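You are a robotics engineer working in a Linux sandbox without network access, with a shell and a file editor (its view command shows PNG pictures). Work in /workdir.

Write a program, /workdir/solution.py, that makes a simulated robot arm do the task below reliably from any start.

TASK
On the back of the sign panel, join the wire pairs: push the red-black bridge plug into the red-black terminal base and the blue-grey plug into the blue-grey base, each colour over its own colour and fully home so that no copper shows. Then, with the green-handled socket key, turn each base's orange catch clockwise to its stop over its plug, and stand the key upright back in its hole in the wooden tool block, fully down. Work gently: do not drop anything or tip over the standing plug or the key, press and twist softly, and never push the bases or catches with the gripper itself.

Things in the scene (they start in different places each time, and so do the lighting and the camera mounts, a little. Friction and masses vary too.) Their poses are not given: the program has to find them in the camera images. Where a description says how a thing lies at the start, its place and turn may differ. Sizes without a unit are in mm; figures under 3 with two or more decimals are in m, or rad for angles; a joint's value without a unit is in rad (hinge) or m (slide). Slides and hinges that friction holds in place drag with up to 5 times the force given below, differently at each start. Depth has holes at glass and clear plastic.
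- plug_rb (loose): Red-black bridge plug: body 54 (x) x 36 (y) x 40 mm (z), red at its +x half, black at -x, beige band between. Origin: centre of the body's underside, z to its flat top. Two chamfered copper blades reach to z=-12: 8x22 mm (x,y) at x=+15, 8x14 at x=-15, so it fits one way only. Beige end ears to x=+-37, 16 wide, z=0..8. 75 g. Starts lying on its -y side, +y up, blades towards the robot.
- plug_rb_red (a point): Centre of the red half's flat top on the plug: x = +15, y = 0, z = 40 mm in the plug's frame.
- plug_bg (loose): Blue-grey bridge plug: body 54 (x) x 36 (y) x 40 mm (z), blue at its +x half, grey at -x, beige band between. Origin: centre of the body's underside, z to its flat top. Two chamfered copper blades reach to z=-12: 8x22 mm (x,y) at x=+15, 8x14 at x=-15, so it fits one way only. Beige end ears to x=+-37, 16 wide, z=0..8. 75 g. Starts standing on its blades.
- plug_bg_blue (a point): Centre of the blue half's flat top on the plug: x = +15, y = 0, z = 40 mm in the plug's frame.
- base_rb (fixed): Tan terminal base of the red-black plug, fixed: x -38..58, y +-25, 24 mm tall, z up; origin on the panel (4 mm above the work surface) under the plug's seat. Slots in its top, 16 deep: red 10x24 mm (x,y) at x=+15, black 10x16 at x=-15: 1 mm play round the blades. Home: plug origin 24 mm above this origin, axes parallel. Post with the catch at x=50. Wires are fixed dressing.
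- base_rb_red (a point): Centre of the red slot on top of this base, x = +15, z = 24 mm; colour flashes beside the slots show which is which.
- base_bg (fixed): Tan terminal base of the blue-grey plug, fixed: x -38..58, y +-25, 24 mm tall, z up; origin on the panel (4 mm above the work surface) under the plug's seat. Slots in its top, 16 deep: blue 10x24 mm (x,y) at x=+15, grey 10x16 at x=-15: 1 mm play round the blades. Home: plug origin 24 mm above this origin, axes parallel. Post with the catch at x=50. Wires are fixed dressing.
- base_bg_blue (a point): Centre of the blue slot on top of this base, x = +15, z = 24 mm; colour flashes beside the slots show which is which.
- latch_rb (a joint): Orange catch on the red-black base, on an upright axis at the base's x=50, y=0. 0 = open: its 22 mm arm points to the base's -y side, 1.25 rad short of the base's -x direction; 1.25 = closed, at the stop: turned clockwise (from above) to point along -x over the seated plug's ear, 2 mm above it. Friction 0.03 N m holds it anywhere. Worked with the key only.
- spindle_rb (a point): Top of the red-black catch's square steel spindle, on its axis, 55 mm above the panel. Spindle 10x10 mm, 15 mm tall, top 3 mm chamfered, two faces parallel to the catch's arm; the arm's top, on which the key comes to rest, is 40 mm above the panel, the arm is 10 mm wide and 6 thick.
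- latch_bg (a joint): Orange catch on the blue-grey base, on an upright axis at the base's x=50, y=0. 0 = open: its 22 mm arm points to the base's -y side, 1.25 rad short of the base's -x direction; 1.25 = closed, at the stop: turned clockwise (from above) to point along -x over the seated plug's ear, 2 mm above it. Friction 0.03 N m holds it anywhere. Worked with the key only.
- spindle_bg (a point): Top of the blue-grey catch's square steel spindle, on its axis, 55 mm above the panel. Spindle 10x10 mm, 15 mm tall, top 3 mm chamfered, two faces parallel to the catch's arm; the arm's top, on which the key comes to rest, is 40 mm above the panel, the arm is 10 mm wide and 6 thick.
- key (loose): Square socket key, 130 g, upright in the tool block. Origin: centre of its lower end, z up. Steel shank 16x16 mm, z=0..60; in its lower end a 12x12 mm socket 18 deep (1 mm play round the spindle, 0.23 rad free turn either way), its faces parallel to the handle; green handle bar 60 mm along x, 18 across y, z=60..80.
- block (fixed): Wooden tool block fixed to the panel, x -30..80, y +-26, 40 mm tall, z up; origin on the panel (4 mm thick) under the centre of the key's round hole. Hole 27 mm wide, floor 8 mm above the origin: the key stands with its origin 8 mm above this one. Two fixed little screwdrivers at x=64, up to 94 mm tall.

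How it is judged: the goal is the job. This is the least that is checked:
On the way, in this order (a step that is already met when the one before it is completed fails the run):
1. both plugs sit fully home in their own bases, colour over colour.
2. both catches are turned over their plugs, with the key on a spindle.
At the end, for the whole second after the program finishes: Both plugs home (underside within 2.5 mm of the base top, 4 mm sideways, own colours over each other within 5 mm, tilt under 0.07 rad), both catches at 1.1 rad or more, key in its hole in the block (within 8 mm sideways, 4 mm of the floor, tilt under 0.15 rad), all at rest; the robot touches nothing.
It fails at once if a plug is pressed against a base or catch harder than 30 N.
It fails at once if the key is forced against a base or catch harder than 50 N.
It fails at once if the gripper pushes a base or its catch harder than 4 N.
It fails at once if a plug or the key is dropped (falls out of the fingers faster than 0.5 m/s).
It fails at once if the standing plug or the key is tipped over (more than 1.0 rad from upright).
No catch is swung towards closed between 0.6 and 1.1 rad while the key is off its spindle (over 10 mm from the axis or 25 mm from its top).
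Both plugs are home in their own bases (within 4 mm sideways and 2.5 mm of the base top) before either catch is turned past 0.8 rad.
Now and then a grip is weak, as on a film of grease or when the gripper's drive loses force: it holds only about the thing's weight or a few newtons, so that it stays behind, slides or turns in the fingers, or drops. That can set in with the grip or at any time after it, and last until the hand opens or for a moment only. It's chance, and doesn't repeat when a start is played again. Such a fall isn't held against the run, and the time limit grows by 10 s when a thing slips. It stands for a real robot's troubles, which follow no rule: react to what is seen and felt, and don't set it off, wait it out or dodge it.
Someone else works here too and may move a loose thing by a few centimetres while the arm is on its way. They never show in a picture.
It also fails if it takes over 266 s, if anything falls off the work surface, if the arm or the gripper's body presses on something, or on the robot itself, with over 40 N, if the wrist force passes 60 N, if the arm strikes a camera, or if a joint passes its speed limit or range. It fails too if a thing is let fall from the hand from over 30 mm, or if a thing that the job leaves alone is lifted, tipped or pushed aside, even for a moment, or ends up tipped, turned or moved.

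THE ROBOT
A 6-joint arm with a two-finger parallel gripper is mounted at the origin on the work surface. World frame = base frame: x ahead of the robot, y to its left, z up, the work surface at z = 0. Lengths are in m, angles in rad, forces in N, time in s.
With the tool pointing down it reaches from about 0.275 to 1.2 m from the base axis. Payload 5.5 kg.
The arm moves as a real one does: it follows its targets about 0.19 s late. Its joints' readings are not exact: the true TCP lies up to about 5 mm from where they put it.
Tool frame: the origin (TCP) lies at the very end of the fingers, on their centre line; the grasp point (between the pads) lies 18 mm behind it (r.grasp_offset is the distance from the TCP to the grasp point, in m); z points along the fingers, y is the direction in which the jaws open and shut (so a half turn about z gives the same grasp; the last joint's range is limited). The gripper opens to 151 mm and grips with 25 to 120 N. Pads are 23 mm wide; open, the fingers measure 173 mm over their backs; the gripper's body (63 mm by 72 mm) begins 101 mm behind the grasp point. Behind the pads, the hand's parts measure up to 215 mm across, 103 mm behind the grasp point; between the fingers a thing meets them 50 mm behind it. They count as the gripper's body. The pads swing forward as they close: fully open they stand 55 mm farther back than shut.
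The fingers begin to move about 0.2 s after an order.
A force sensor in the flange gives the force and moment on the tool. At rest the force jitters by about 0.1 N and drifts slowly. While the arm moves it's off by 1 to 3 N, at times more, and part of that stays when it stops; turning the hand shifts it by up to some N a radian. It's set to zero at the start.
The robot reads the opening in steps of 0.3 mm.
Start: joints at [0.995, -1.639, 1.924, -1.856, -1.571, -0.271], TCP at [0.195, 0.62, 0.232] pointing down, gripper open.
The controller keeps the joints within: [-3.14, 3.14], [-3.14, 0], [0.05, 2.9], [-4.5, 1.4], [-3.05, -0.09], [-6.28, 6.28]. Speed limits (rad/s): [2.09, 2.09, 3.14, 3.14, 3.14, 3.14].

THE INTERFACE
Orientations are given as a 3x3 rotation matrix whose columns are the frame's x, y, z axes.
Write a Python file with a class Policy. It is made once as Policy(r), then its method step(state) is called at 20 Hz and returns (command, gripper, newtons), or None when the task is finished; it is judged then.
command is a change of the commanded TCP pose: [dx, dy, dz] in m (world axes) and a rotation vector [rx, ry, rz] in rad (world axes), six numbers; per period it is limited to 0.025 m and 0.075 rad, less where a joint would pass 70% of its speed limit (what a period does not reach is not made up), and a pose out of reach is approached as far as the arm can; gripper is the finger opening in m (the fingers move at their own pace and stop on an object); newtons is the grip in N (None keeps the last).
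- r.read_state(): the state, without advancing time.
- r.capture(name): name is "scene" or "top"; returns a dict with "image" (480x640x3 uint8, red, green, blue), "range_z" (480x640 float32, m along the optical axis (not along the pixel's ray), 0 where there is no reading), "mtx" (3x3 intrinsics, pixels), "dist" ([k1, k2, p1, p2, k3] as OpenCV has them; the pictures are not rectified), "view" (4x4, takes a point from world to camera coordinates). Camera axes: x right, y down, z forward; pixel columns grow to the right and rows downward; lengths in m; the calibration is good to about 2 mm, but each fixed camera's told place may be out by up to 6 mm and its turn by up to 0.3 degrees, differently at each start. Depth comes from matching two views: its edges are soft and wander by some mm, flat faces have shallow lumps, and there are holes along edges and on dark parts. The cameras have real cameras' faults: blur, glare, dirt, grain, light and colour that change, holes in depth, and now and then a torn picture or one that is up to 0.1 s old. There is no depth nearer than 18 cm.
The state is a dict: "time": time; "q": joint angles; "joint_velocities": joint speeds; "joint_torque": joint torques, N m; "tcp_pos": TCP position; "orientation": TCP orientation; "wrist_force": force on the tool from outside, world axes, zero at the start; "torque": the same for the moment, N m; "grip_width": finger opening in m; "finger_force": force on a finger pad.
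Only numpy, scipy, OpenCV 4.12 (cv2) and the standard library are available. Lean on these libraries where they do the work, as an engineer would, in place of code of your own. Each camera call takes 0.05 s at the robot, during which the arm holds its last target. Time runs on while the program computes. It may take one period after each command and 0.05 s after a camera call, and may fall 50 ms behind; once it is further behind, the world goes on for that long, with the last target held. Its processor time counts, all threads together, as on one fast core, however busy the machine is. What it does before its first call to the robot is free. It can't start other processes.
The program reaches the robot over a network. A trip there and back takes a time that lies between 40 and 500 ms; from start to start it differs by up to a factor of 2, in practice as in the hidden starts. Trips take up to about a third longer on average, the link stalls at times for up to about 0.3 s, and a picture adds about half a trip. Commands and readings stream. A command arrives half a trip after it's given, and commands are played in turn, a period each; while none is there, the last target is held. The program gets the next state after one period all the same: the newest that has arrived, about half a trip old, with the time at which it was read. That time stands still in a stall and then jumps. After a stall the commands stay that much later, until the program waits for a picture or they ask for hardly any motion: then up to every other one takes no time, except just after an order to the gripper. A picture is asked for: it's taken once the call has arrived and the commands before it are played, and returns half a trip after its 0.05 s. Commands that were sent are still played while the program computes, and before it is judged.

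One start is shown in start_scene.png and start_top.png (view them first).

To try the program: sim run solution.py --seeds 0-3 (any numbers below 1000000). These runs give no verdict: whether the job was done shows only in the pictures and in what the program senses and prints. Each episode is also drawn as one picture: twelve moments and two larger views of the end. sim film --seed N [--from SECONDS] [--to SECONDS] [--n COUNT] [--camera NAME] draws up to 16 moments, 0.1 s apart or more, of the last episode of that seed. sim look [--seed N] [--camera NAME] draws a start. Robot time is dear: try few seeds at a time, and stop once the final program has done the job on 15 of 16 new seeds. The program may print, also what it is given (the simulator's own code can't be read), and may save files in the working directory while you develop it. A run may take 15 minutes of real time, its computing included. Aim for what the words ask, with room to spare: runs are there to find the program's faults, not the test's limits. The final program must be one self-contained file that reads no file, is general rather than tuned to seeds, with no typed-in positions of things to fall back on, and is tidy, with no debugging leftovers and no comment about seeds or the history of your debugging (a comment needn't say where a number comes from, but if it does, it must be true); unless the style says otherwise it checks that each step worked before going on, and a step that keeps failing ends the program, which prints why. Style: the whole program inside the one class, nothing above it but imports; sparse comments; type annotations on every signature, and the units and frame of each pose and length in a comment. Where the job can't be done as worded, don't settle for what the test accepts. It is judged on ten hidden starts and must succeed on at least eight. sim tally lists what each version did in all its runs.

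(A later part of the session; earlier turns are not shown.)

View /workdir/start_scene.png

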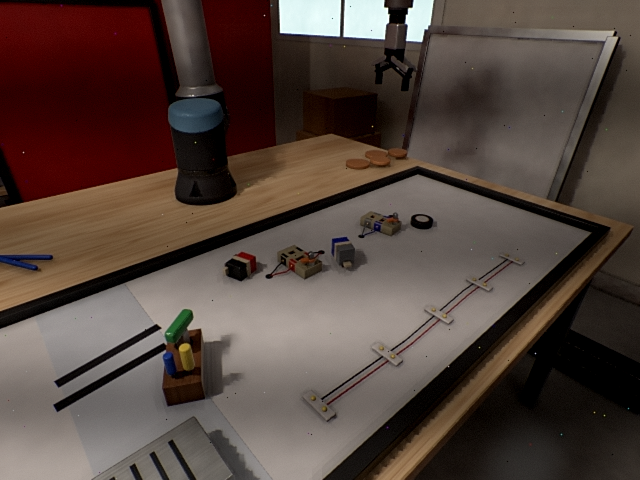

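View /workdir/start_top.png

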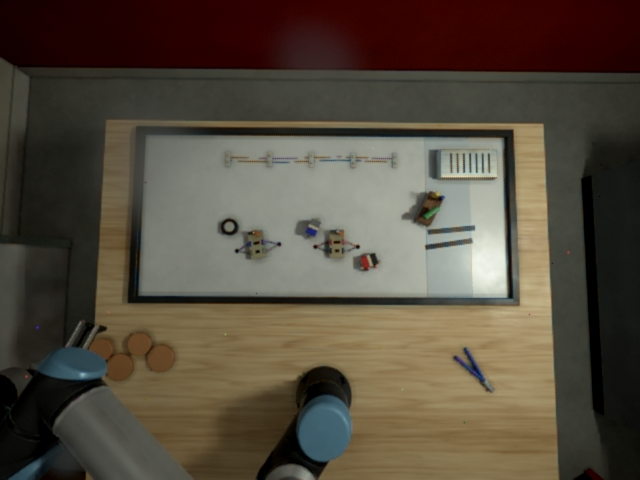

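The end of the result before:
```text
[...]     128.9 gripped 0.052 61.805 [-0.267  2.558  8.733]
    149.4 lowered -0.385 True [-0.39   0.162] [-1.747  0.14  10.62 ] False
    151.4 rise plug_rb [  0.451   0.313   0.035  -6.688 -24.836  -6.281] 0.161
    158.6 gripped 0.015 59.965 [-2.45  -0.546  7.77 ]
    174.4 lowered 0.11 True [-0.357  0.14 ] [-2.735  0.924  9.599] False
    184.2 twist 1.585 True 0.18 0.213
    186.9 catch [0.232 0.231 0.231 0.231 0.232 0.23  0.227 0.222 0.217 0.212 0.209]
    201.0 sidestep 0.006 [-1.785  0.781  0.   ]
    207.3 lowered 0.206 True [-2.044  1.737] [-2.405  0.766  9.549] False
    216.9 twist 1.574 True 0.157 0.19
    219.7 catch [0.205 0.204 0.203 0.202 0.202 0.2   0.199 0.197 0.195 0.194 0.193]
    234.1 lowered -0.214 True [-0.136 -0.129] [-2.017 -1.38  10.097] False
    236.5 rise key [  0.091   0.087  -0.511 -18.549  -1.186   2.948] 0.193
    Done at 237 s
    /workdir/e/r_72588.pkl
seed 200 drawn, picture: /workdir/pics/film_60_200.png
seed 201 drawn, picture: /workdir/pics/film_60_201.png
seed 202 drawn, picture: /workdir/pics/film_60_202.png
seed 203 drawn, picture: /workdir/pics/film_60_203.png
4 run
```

```bash
cd /workdir && sed -n '/seed 203: ran/,$p' o1.txt | head -90; echo; grep -B4 -A4 SLIPPED o1.txt; cat rv.py
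```

View /workdir/pics/film_60_203.png

```text
seed 203: ran (238.52 s, 14.79 s of it while the program computed)
  peaks (forces smoothed over 0.04 s; joint_speed as a share of its limit): {'wrist_N': 25.42, 'joint_speed': 0.63}; upsets: ['plug_rb was moved 23 mm at 7.4 s']
  printed:
    0.0 survey {'base_rb': 0.197, 'base_bg': 0.19, 'block': 0.168, 'plug_rb': 0.143, 'plug_bg': 0.17, 'key': 0.164} {'key': [0.555, 0.443], 'block': [0.555, 0.443], 'plug_bg': [0.442, -0.034], 'plug_rb': [0.413, 0.189], 'base_rb': [0.528, 0.169], 'base_bg': [0.592, -0.018]}
    14.7 touch -1.375 [ 1.157 -0.076  4.244]
    17.5 pads [ 5.463 -7.371] 0.287
    17.5 check plug_bg [-0.196  0.03   0.   ] [0.    0.    0.007] 0.228
    17.5 other plug_bg [-0.196  0.03   0.   ] [0.    0.    0.007] 0.228
    21.2 gripped 0.036 57.847 [-4.897  1.656 11.911]
    26.3 load pin  [-10.996   8.85   -0.938   3.978  -1.386  -6.428] 0.222
    26.3 load free [  -8.948    6.659    0.166    5.259   -1.871 -111.445] 0.213
    28.7 load pin  [ 0.375 -0.505 -0.2    1.314 -0.244 -6.511] 0.219
    28.7 load free [   0.831   -1.054   -0.034    2.879    0.856 -138.951] 0.204
    34.4 sidestep 0.004 [-1.497  0.167  0.   ]
    35.2 sidestep 0.004 [ 1.002 -0.303  0.   ]
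    36.5 lowered -10.639 True [-0.262 -0.036] [-1.523  0.803  8.903] False
    37.5 load pin  [ 0.455 -0.521  0.186  0.306  0.219 -5.362] 0.22
    37.5 load free [   0.15    -0.252   -0.009    1.242    2.151 -137.481] 0.209
    42.5 sidestep 0.002 [-1.741  0.664  0.   ]
    43.4 sidestep 0.002 [ 1.238 -0.283  0.   ]
    44.7 lowered -12.017 True [-0.363  0.179] [-1.696 -0.069  9.015] False
    45.7 load pin  [ 0.336 -0.129  0.079  0.036  0.068 -7.14 ] 0.193
    45.7 load free [   0.152   -0.018   -0.007    1.079    1.388 -140.661] 0.183
    57.4 lowered -3.844 True [-0.774 -0.869] [-2.439  0.53   8.958] False
    58.8 load pin  [ 0.114 -0.013  0.161  0.165  0.177 -5.811] 0.217
    58.8 load free [  -0.252    0.254   -0.003    1.062    1.695 -131.604] 0.203
    65.7 sidestep 0.002 [0.99  0.031 0.   ]
    67.0 sidestep 0.002 [-1.552 -0.634  0.   ]
    67.9 lowered -12.248 True [ 0.569 -0.183] [2.187 0.65  6.171] False
    68.8 load pin  [ 0.026 -0.152 -0.211  0.312 -0.277 -5.535] 0.229
    68.8 load free [   0.493   -0.723   -0.018    1.284    0.659 -141.727] 0.221
    69 s, seat plug bg: plug_bg does not go in
    87.8 relocated plug_bg 0 [ 1.    -0.029  0.001  0.458  0.029  1.     0.002 -0.016 -0.001 -0.002  1.     0.016] 0.158 0.157
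    95.8 pads [-0.891 -0.167] 0.161
    95.8 check plug_bg [ 0.005 -0.108  0.   ] [-0.    -0.    -0.003] 0.159
    95.8 other plug_bg [ 0.005 -0.108 -0.   ] [ 0.    -0.    -0.003] 0.159
    99.4 gripped 0.034 59.346 [-3.882  1.799 10.671]
    102.1 load pin  [ 1.836 -1.023  0.151 -0.875  0.24  -1.295] 0.195
    102.1 load free [ 1.303 -0.515 -0.036 -0.908  0.698 -2.69 ] 0.194
    104.2 load pin  [ 0.705 -0.75   0.138 -0.424  0.208  0.531] 0.213
    104.2 load free [ 0.282 -0.341 -0.024 -0.539  0.482  4.72 ] 0.21
    116.4 lowered -0.239 True [-0.33   0.231] [-1.084  0.961  8.762] False
    118.6 rise plug_bg [ -0.277  -0.272   0.37  -19.767  23.627  12.618] 0.201
    121.7 pads [0.615 1.484] 0.216
    121.7 check plug_rb [-11.297  20.142   0.   ] [0.    0.    0.004] 0.166
    121.7 other plug_rb [-11.329  19.966  -0.   ] [ 0.    -0.     0.004] 0.166
    124.4 pads [0.612 1.18 ] 0.176
    124.4 check plug_rb [ 0.022 -0.178  0.   ] [ 0.    -0.    -0.001] 0.165
    124.4 other plug_rb [ 0.022 -0.178  0.   ] [-0.    -0.    -0.001] 0.165
    128.9 gripped 0.052 61.805 [-0.267  2.558  8.733]
    134.1 load pin  [ 0.575 -1.058  1.744  0.043  0.63   2.921] 0.169
    134.1 load free [ 0.593 -1.03   1.755  0.023  0.63  11.498] 0.168
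    136.7 load pin  [ 0.36   0.052  0.468 -0.25   0.518 -0.241] 0.161
    136.7 load free [-0.017  0.451  0.134 -0.407  0.539 -0.167] 0.164
    149.4 lowered -0.385 True [-0.39   0.162] [-1.747  0.14  10.62 ] False
    151.4 rise plug_rb [  0.451   0.313   0.035  -6.688 -24.836  -6.281] 0.161
    155.2 pads [-1.652  1.795] 0.181
    155.2 check key [-0.302  0.284  0.   ] [0.    0.    0.012] 0.129
    158.6 gripped 0.015 59.965 [-2.45  -0.546  7.77 ]
    162.4 load pin  [ -0.79   -3.004  -0.371  -0.65   -0.417 -13.418] 0.168
    162.4 load free [ -0.331  -3.182  -0.051  -0.045   0.05  -34.867] 0.169
    164.3 load pin  [-0.146  0.246  0.213 -0.147  0.28  -1.628] 0.139
    164.3 load free [-0.622  0.765  0.    -0.063  0.562 -3.927] 0.138
    174.4 lowered 0.11 True [-0.357  0.14 ] [-2.735  0.924  9.599] False
    184.2 twist 1.585 True 0.18 0.213
    186.9 catch [0.232 0.231 0.231 0.231 0.232 0.23  0.227 0.222 0.217 0.212 0.209]
    189.4 load pin  [-0.592  1.047  0.027 -0.061  0.01   4.607] 0.121
    189.4 load free [-0.554  0.981  0.018 -0.173 -0.122  8.506] 0.121
    191.3 load pin  [-0.759  0.524 -0.134  0.219 -0.17   4.965] 0.175
    191.3 load free [-0.32  -0.019 -0.021  0.086 -0.285 10.177] 0.175
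    201.0 sidestep 0.006 [-1.785  0.781  0.   ]
    207.3 lowered 0.206 True [-2.044  1.737] [-2.405  0.766  9.549] False
    216.9 twist 1.574 True 0.157 0.19
    219.7 catch [0.205 0.204 0.203 0.202 0.202 0.2   0.199 0.197 0.195 0.194 0.193]
    222.8 load pin  [ 3.443 -1.685 -0.21  -0.171 -0.146 -1.333] 0.204
    222.8 load free [ 3.455 -1.485 -0.108 -0.085 -0.031 -7.504] 0.205
    224.6 load pin  [-0.495  0.735 -0.376 -0.236 -0.478 -3.353] 0.197
    224.6 load free [ 0.303 -0.741 -0.04  -0.002 -1.01  -9.577] 0.199
    234.1 lowered -0.214 True [-0.136 -0.129] [-2.017 -1.38  10.097] False
    236.5 rise key [  0.091   0.087  -0.511 -18.549  -1.186   2.948] 0.193
    Done at 237 s
    /workdir/e/r_72588.pkl
seed 200 drawn, picture: /workdir/pics/film_60_200.png
seed 201 drawn, picture: /workdir/pics/film_60_201.png
seed 202 drawn, picture: /workdir/pics/film_60_202.png
seed 203 drawn, picture: /workdir/pics/film_60_203.png
4 run

    17.1 other plug_bg [-0.113  0.003  0.   ] [0.    0.    0.001] 0.134
    20.7 gripped 0.034 59.463 [-2.287  1.67  10.245]
    23.4 load pin  [ 5.133 -3.769  0.102 -2.487  0.219  5.552] 0.166
    23.4 load free [ 2.373 -2.216 -0.043 -4.624  4.562 44.59 ] 0.145
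    23.4 SLIPPED
    25.7 load pin  [ 0.553 -0.359  0.165 -0.297  0.23  -0.002] 0.147
    25.7 load free [ 0.303 -0.185 -0.005 -0.496  0.555 -1.432] 0.147
    36.6 lowered 0.516 True [-1.076  0.252] [-0.593  0.177  5.357] True
    36.9 rise plug_bg [ -0.101  -0.219  -0.079 -12.389   9.238  11.581] 0.16
--
    18.1 other plug_bg [ 0.073 -0.001  0.   ] [0.    0.    0.005] 0.163
    21.9 gripped 0.034 59.195 [-5.753 -0.188 12.21 ]
    25.5 load pin  [ 2.9   -3.606  1.176  3.251  1.55  -5.879] 0.201
    25.5 load free [ -0.036  -0.664  -0.016   4.535   7.885 -71.873] 0.158
    25.5 SLIPPED
    28.4 load pin  [ 0.488 -0.412  0.217 -0.019  0.258 -5.611] 0.176
    28.4 load free [  0.132  -0.042  -0.008   0.241   0.699 -19.886] 0.173
    42.5 lowered 0.84 True [-0.705  0.155] [-0.693 -0.476  5.859] True
    42.7 rise plug_bg [ -0.05   -0.047  -0.469 -30.164  -9.992  -9.171] 0.199
from t1 import *
from scipy.spatial.transform import Rotation as R
def overlay(P,v,poses,ctr,h=45,f=6,vague=True):
    u0,v0=P.project(v,ctr)[0].astype(int)-h;u0=max(u0,0)
    im=cv2.resize((v['image']/v['white'])[v0:v0+2*h,u0:u0+2*h,::-1]**.7*210,None,fx=f,fy=f,interpolation=cv2.INTER_CUBIC).clip(0,255).astype(np.uint8)
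    for n,T in poses.items():
        for p in P.models[n]:
            q=(P.project(v,P.carry(T,p['corners']))-[u0,v0]+.5)*f
            if p['paint']!='vague' or vague: cv2.polylines(im,[cv2.convexHull(q.astype(np.int32))],True,(0,0,255) if p['paint']!='vague' else (0,160,0),1)
    return im
def restore(s):
    P=Policy(None);P.camera_fix=s['fix'];P.poses=dict(s['poses']);P.state=s['state'];P.target=s['target'];P.offset=s['offset'].copy();P.held=s['held'];P.in_hand=s['in_hand']
    P.models['hand']=P.hand_model(P.state['grip_width']);P.poses['hand']=P.hand()
    if P.held: P.poses[P.held]=P.hand()@P.in_hand
    return P,P.develop(s['camera'],s['raw'])
def grid(tl,n=3):
    tl=tl+[tl[0]*0]*(-len(tl)%n);return np.vstack([np.hstack(tl[i:i+n]) for i in range(0,len(tl),n)])
if __name__=='__main__':
    log,shots=pickle.load(open(sys.argv[1],'rb'));tl=[]
    for s in shots[4:]:
        t=s['state']['time']
        if s['camera']=='scene' and any(abs(t-float(a))<.3 for a in sys.argv[2:]):
            P,v=restore(s);c=P.hand()[:3,3]-[0,0,.02]
            tl.append(overlay(P,v,{n:P.poses[n] for n in ('hand',P.held) if n},c))
            if P.held:
                P.sight_load([v],.0004)
                tl.append(overlay(P,v,P.dbg[1],c,vague=False));tl.append(cv2.resize(tile(P,P.dbg[0][0],P.dbg[1],540)[:,1080:],(540,540)))
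    cv2.imwrite('z0.png',grid(tl))
```

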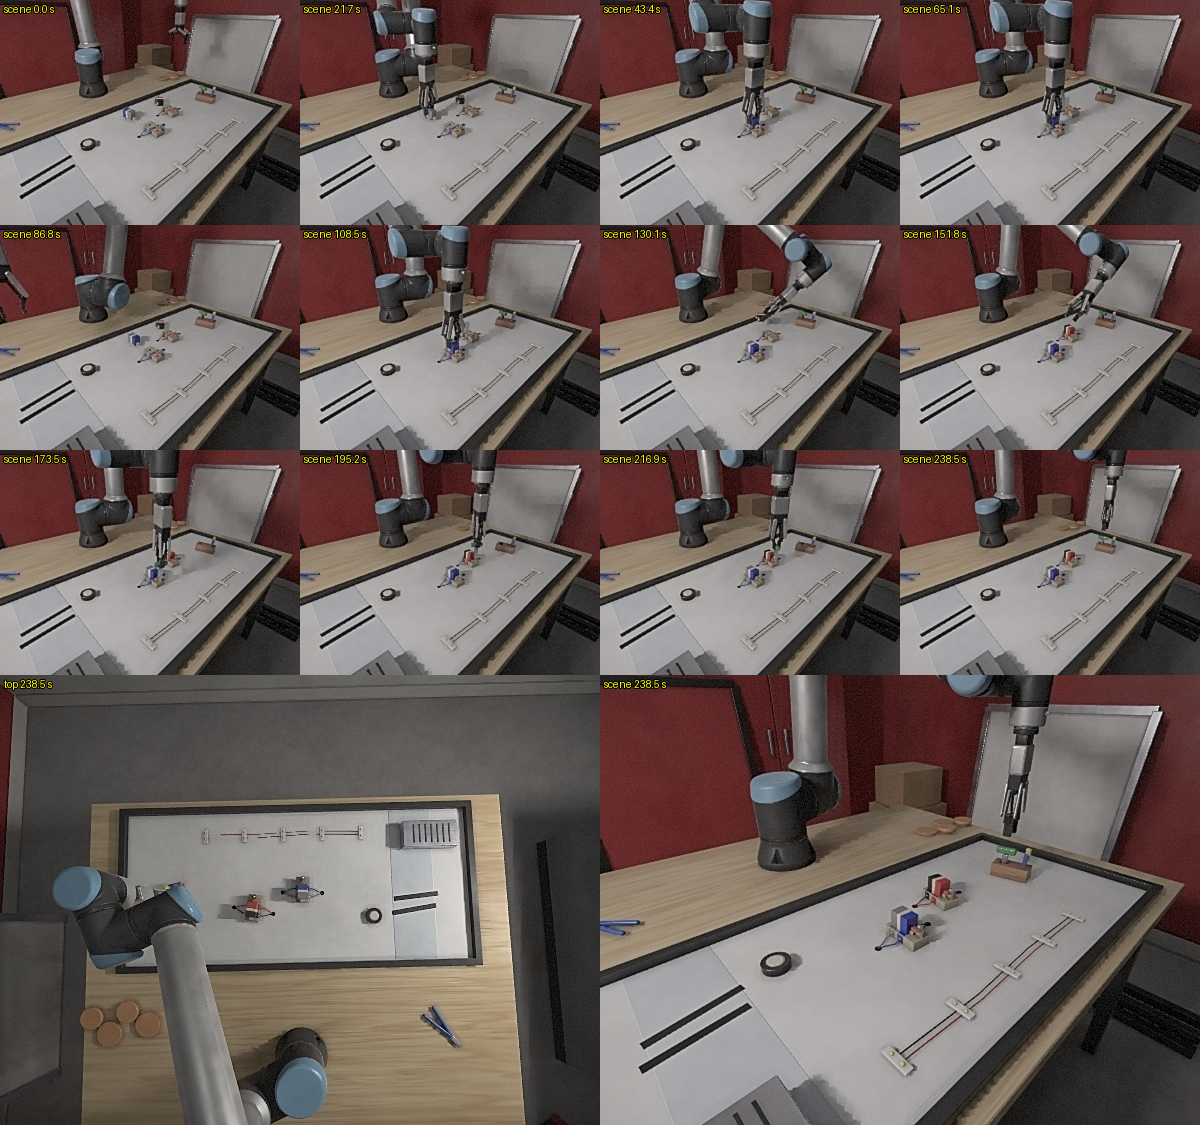

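```bash
cd /workdir && cp e/r_72588.pkl e/s203.pkl && sed "s/LIMIT = 262/LIMIT = 30/" dev.py > short.py && sim run short.py --seeds 203 | tail -14; sed -n '/seed 200: ran/,/seed 201: ran/p' o1.txt | grep "load\|pads\|lowered"; python3 rv.py e/s203.pkl 189.4 191.3; cat t1.py
```

View /workdir/z0.png

```text
    0.0 survey {'base_rb': 0.197, 'base_bg': 0.19, 'block': 0.168, 'plug_rb': 0.143, 'plug_bg': 0.17, 'key': 0.164} {'key': [0.555, 0.443], 'block': [0.555, 0.443], 'plug_bg': [0.442, -0.034], 'plug_rb': [0.413, 0.189], 'base_rb': [0.528, 0.169], 'base_bg': [0.592, -0.018]}
    14.4 touch -1.375 [0.753 0.064 3.859]
    17.1 pads [ 6.398 -7.99 ] 0.291
    17.1 check plug_bg [-0.017 -0.112  0.   ] [0.    0.    0.005] 0.213
    17.1 other plug_bg [-0.011 -0.105  0.   ] [0.    0.    0.004] 0.213
    20.9 gripped 0.036 57.445 [-4.994  1.309 12.221]
    25.9 load pin  [-11.913   9.295  -0.846   3.554  -1.294  -4.478] 0.214
    25.9 load free [  -9.999    7.248    0.193    6.027   -1.836 -117.782] 0.203
    28.2 load pin  [ 0.44  -0.432 -0.273  1.428 -0.338 -7.521] 0.225
    28.2 load free [   0.893   -1.027   -0.032    3.991    0.149 -167.093] 0.209
    28.2 SLIPPED
    /workdir/e/r_72588.pkl
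seed 203 drawn, picture: /workdir/pics/film_61_203.png
1 run
    16.7 pads [-6.663 -0.783] 0.11
    24.4 load pin  [ 1.903 -1.688  0.362  1.95   0.51  -1.025] 0.149
    24.4 load free [ 0.997 -1.024 -0.038  1.927  0.983 -4.777] 0.147
    26.2 load pin  [ 0.332 -0.201  0.123 -0.238  0.167 -4.11 ] 0.164
    26.2 load free [ -0.175   0.238  -0.012  -0.254   0.527 -20.006] 0.162
    36.1 lowered -0.01 True [-0.369  0.266] [-0.223  0.404  7.363] False
    40.8 pads [ 1.064 -0.394] 0.113
    49.0 load pin  [ 1.332 -1.467 -0.003  0.975  1.186 18.379] 0.144
    49.0 load free [  1.757  -0.695   0.954   0.023   1.708 125.672] 0.131
    51.7 load pin  [-0.257  0.729  0.421 -0.358  0.351 15.601] 0.148
    51.7 load free [ -0.311   0.767   0.152  -1.553  -0.172 111.155] 0.145
    59.0 lowered -10.877 True [-0.356  0.01 ] [-1.442  1.466  9.57 ] True
    60.6 load pin  [ 0.657 -1.099  0.218 -0.407  0.167 12.675] 0.147
    60.6 load free [ 0.192  0.07   0.035 -1.694  0.594 86.329] 0.142
    71.8 lowered -2.122 True [-0.119  0.853] [-1.404  0.024  9.336] True
    77.7 pads [ 2.813 -2.911] 0.205
    84.5 load pin  [-5.246  4.885  0.152  3.106  0.077  0.305] 0.12
    84.5 load free [-5.169  4.609  0.109  3.513 -0.148 -2.566] 0.122
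    86.3 load pin  [-0.233 -0.197  0.063  0.81   0.08  -6.428] 0.113
    86.3 load free [ -0.53    0.023  -0.014   1.041   0.23  -10.608] 0.113
    95.6 lowered -0.159 True [-0.9    0.289] [-2.38   0.875  9.059] False
    110.5 load pin  [ 0.917 -0.536  0.352 -0.615  0.505  8.414] 0.115
    110.5 load free [ 0.32   0.564 -0.003 -0.888  1.046 15.443] 0.114
    112.3 load pin  [ 0.039 -0.091  0.01   0.331  0.05   5.27 ] 0.119
    112.3 load free [-0.049  0.008 -0.019  0.207  0.176  9.038] 0.12
    124.3 lowered -0.01 True [-1.685  1.012] [-1.998  0.179  8.497] False
    139.4 load pin  [ 1.379 -0.737  0.254 -0.964  0.364 -6.781] 0.14
    139.4 load free [  0.651   0.475  -0.018  -0.319   0.566 -24.406] 0.138
    141.0 load pin  [ 1.148 -1.845 -0.106  0.527 -0.046 -0.436] 0.136
    141.0 load free [ 0.664 -1.315 -0.07   0.799  0.324 -3.781] 0.136
    149.7 lowered 0.685 True [-0.456 -0.218] [-2.667 -0.946  9.648] False
189.4 load pin  [-0.363  1.089 -0.112 -0.276 -0.169  4.866] 0.122
189.4 load free [-0.06   0.816  0.01  -0.487 -0.367  8.909] 0.122
191.3 load pin  [-0.443  0.595 -0.246 -0.034 -0.313  4.008] 0.175
191.3 load free [ 0.129 -0.181 -0.024 -0.194 -0.619 10.769] 0.176
import os;os.environ['OPENBLAS_NUM_THREADS']='1'
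import pickle,glob,numpy as np,cv2,time,sys
from dev import Policy
np.set_printoptions(precision=3,suppress=True,linewidth=200)
def tile(P,w,poses,size=300):
    im,used,res=w['dbg'][:3]
    v=w['view'];im=v['image'][w['crop']]/v['white'][w['crop']].mean((0,1))
    f=int(size/max(w['size']))or 1
    big=cv2.resize(np.clip(im,0,2)**.75*210,None,fx=f,fy=f,interpolation=cv2.INTER_CUBIC).clip(0,255).astype(np.uint8)
    w2=P.window(v,np.zeros((1,3))+w['pts'],9,f) if 'pts' in w else None
    r=np.zeros(im.shape);r[used]=res*3+.5
    r=cv2.resize((r.clip(0,1)*255).astype(np.uint8),None,fx=f,fy=f,interpolation=cv2.INTER_NEAREST)
    c=P.render(w,poses,w['still'])[1]
    pal=cv2.resize((P.palette[c%1000//10]*(1-.1*(c%10))[...,None]*220).astype(np.uint8),big.shape[1::-1],interpolation=cv2.INTER_AREA)
    o=np.zeros((size,3*size,3),np.uint8)
    for i,a in enumerate((big,pal,r)): o[:a.shape[0],i*size:i*size+a.shape[1]]=a[:size,:size,::-1]
    return o
def level(P,views):
    pts=np.vstack([v['points'][v['bare']][::7] for v in views]).astype(float);c=pts.mean(0)
    A=np.c_[pts[:,:2]-c[:2],np.ones(len(pts))];k=np.ones(len(pts),bool)
    for i in range(4):
        s=np.linalg.lstsq(A[k],pts[k,2]-P.PANEL_Z,rcond=None)[0];e=pts[:,2]-P.PANEL_Z-A@s;k=abs(e)<2.3*e[k].std()
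    cam=views[0]['camera'];eye=views[0]['eye'][:3,3]
    F=P.nudged(np.eye(4),turn=(-s[1],s[0],0),pivot=eye)
    F[2,3]+=P.PANEL_Z-P.carry(F,[c[0],c[1],P.PANEL_Z+s[2]])[2]
    P.camera_fix[cam]=F@P.camera_fix[cam];return s
def yaw(T): return np.arctan2(T[1,0],T[0,0])
if __name__=='__main__':
  cols={};out=[]
  for f in sorted(glob.glob('d/c*.pkl')):
    caps=pickle.load(open(f,'rb'));P=Policy(None)
    t=time.process_time()
    for j in (0,1): print('level',level(P,[P.develop(*c) for c in caps[j::2][:2]])*1000)
    sc=P.develop(*caps[2]);tp=P.develop(*caps[3]);print('dev',time.process_time()-t)
    reg=np.array([[x,y,0.004] for x in P.WORKSPACE[0] for y in P.WORKSPACE[1]]);m=reg.mean(0)
    for n,rest,z in (('base_rb',(0,0,0),0),('base_bg',(0,0,0),0),('block',(0,0,0),0),('plug_rb',(np.pi/2,0,0),.018),('plug_bg',(0,0,0),.012)):
        t=time.process_time()
        fo=P.search(tp,n,[P.pose(m+[0,0,z],(0,0,a))@P.pose(rotvec=rest) for a in np.arange(24)*np.pi/12],reg)
        t1=time.process_time()
        T,mis=P.fit_resting([tp],n,fo[0][1]);t2=time.process_time();P.poses[n]=T
        print(n,[round(c,3) for c,_ in fo[:6]],fo[0][1][:2,3],T[:2,3],round(yaw(T),3),round(mis,3),round(t1-t,2),round(t2-t1,2))
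    P.poses['key']=P.poses['block']@P.pose((0,0,.008))
    T=P.poses['key'];fo=P.search(tp,'key',[P.nudged(T,turn=(0,0,a)) for a in np.arange(12)*np.pi/12],T[:3,3]+np.array([[1,1,0],[1,-1,0],[-1,1,0],[-1,-1,0]])*.008)
    P.poses['key']=fo[0][1];top={};tl={}
    for n in P.poses:
        P.poses[n],mis=P.fit_resting([tp],n,P.poses[n]);top[n]=(P.poses[n],mis);tl[n]=tile(P,P.dbg[0][0],P.dbg[1])
        d=P.dbg[0][0]['dbg']
        for c,fa,a in zip(d[3],d[4][1:],d[5]):
            if a>6: cols.setdefault(('top',list(P.PAINTS)[fa%1000//10]),[]).append(c)
    for it in range(2):
      for n in P.poses:
        t=time.process_time()
        P.poses[n],mis=P.fit_resting([sc],n,P.poses[n])
        if it:
            d=P.dbg[0][0]['dbg']
            print('  ',n,(P.poses[n]-top[n][0])[:2,3]*1000,round(yaw(P.poses[n])-yaw(top[n][0]),3),round(top[n][1],3),round(mis,3),np.array(d[6:]),round(time.process_time()-t,2))
            tl[n]=np.hstack([tl[n],tile(P,P.dbg[0][0],P.dbg[1])])
            for c,fa,a in zip(d[3],d[4][1:],d[5]):
                if a>6: cols.setdefault(('scene',list(P.PAINTS)[fa%1000//10]),[]).append(c)
    cv2.imwrite('f%s.png'%f[3],np.vstack(list(tl.values())))
  for k in sorted(cols,key=lambda k:k[::-1]): print(k,np.median(cols[k],0),np.std(cols[k],0))
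```

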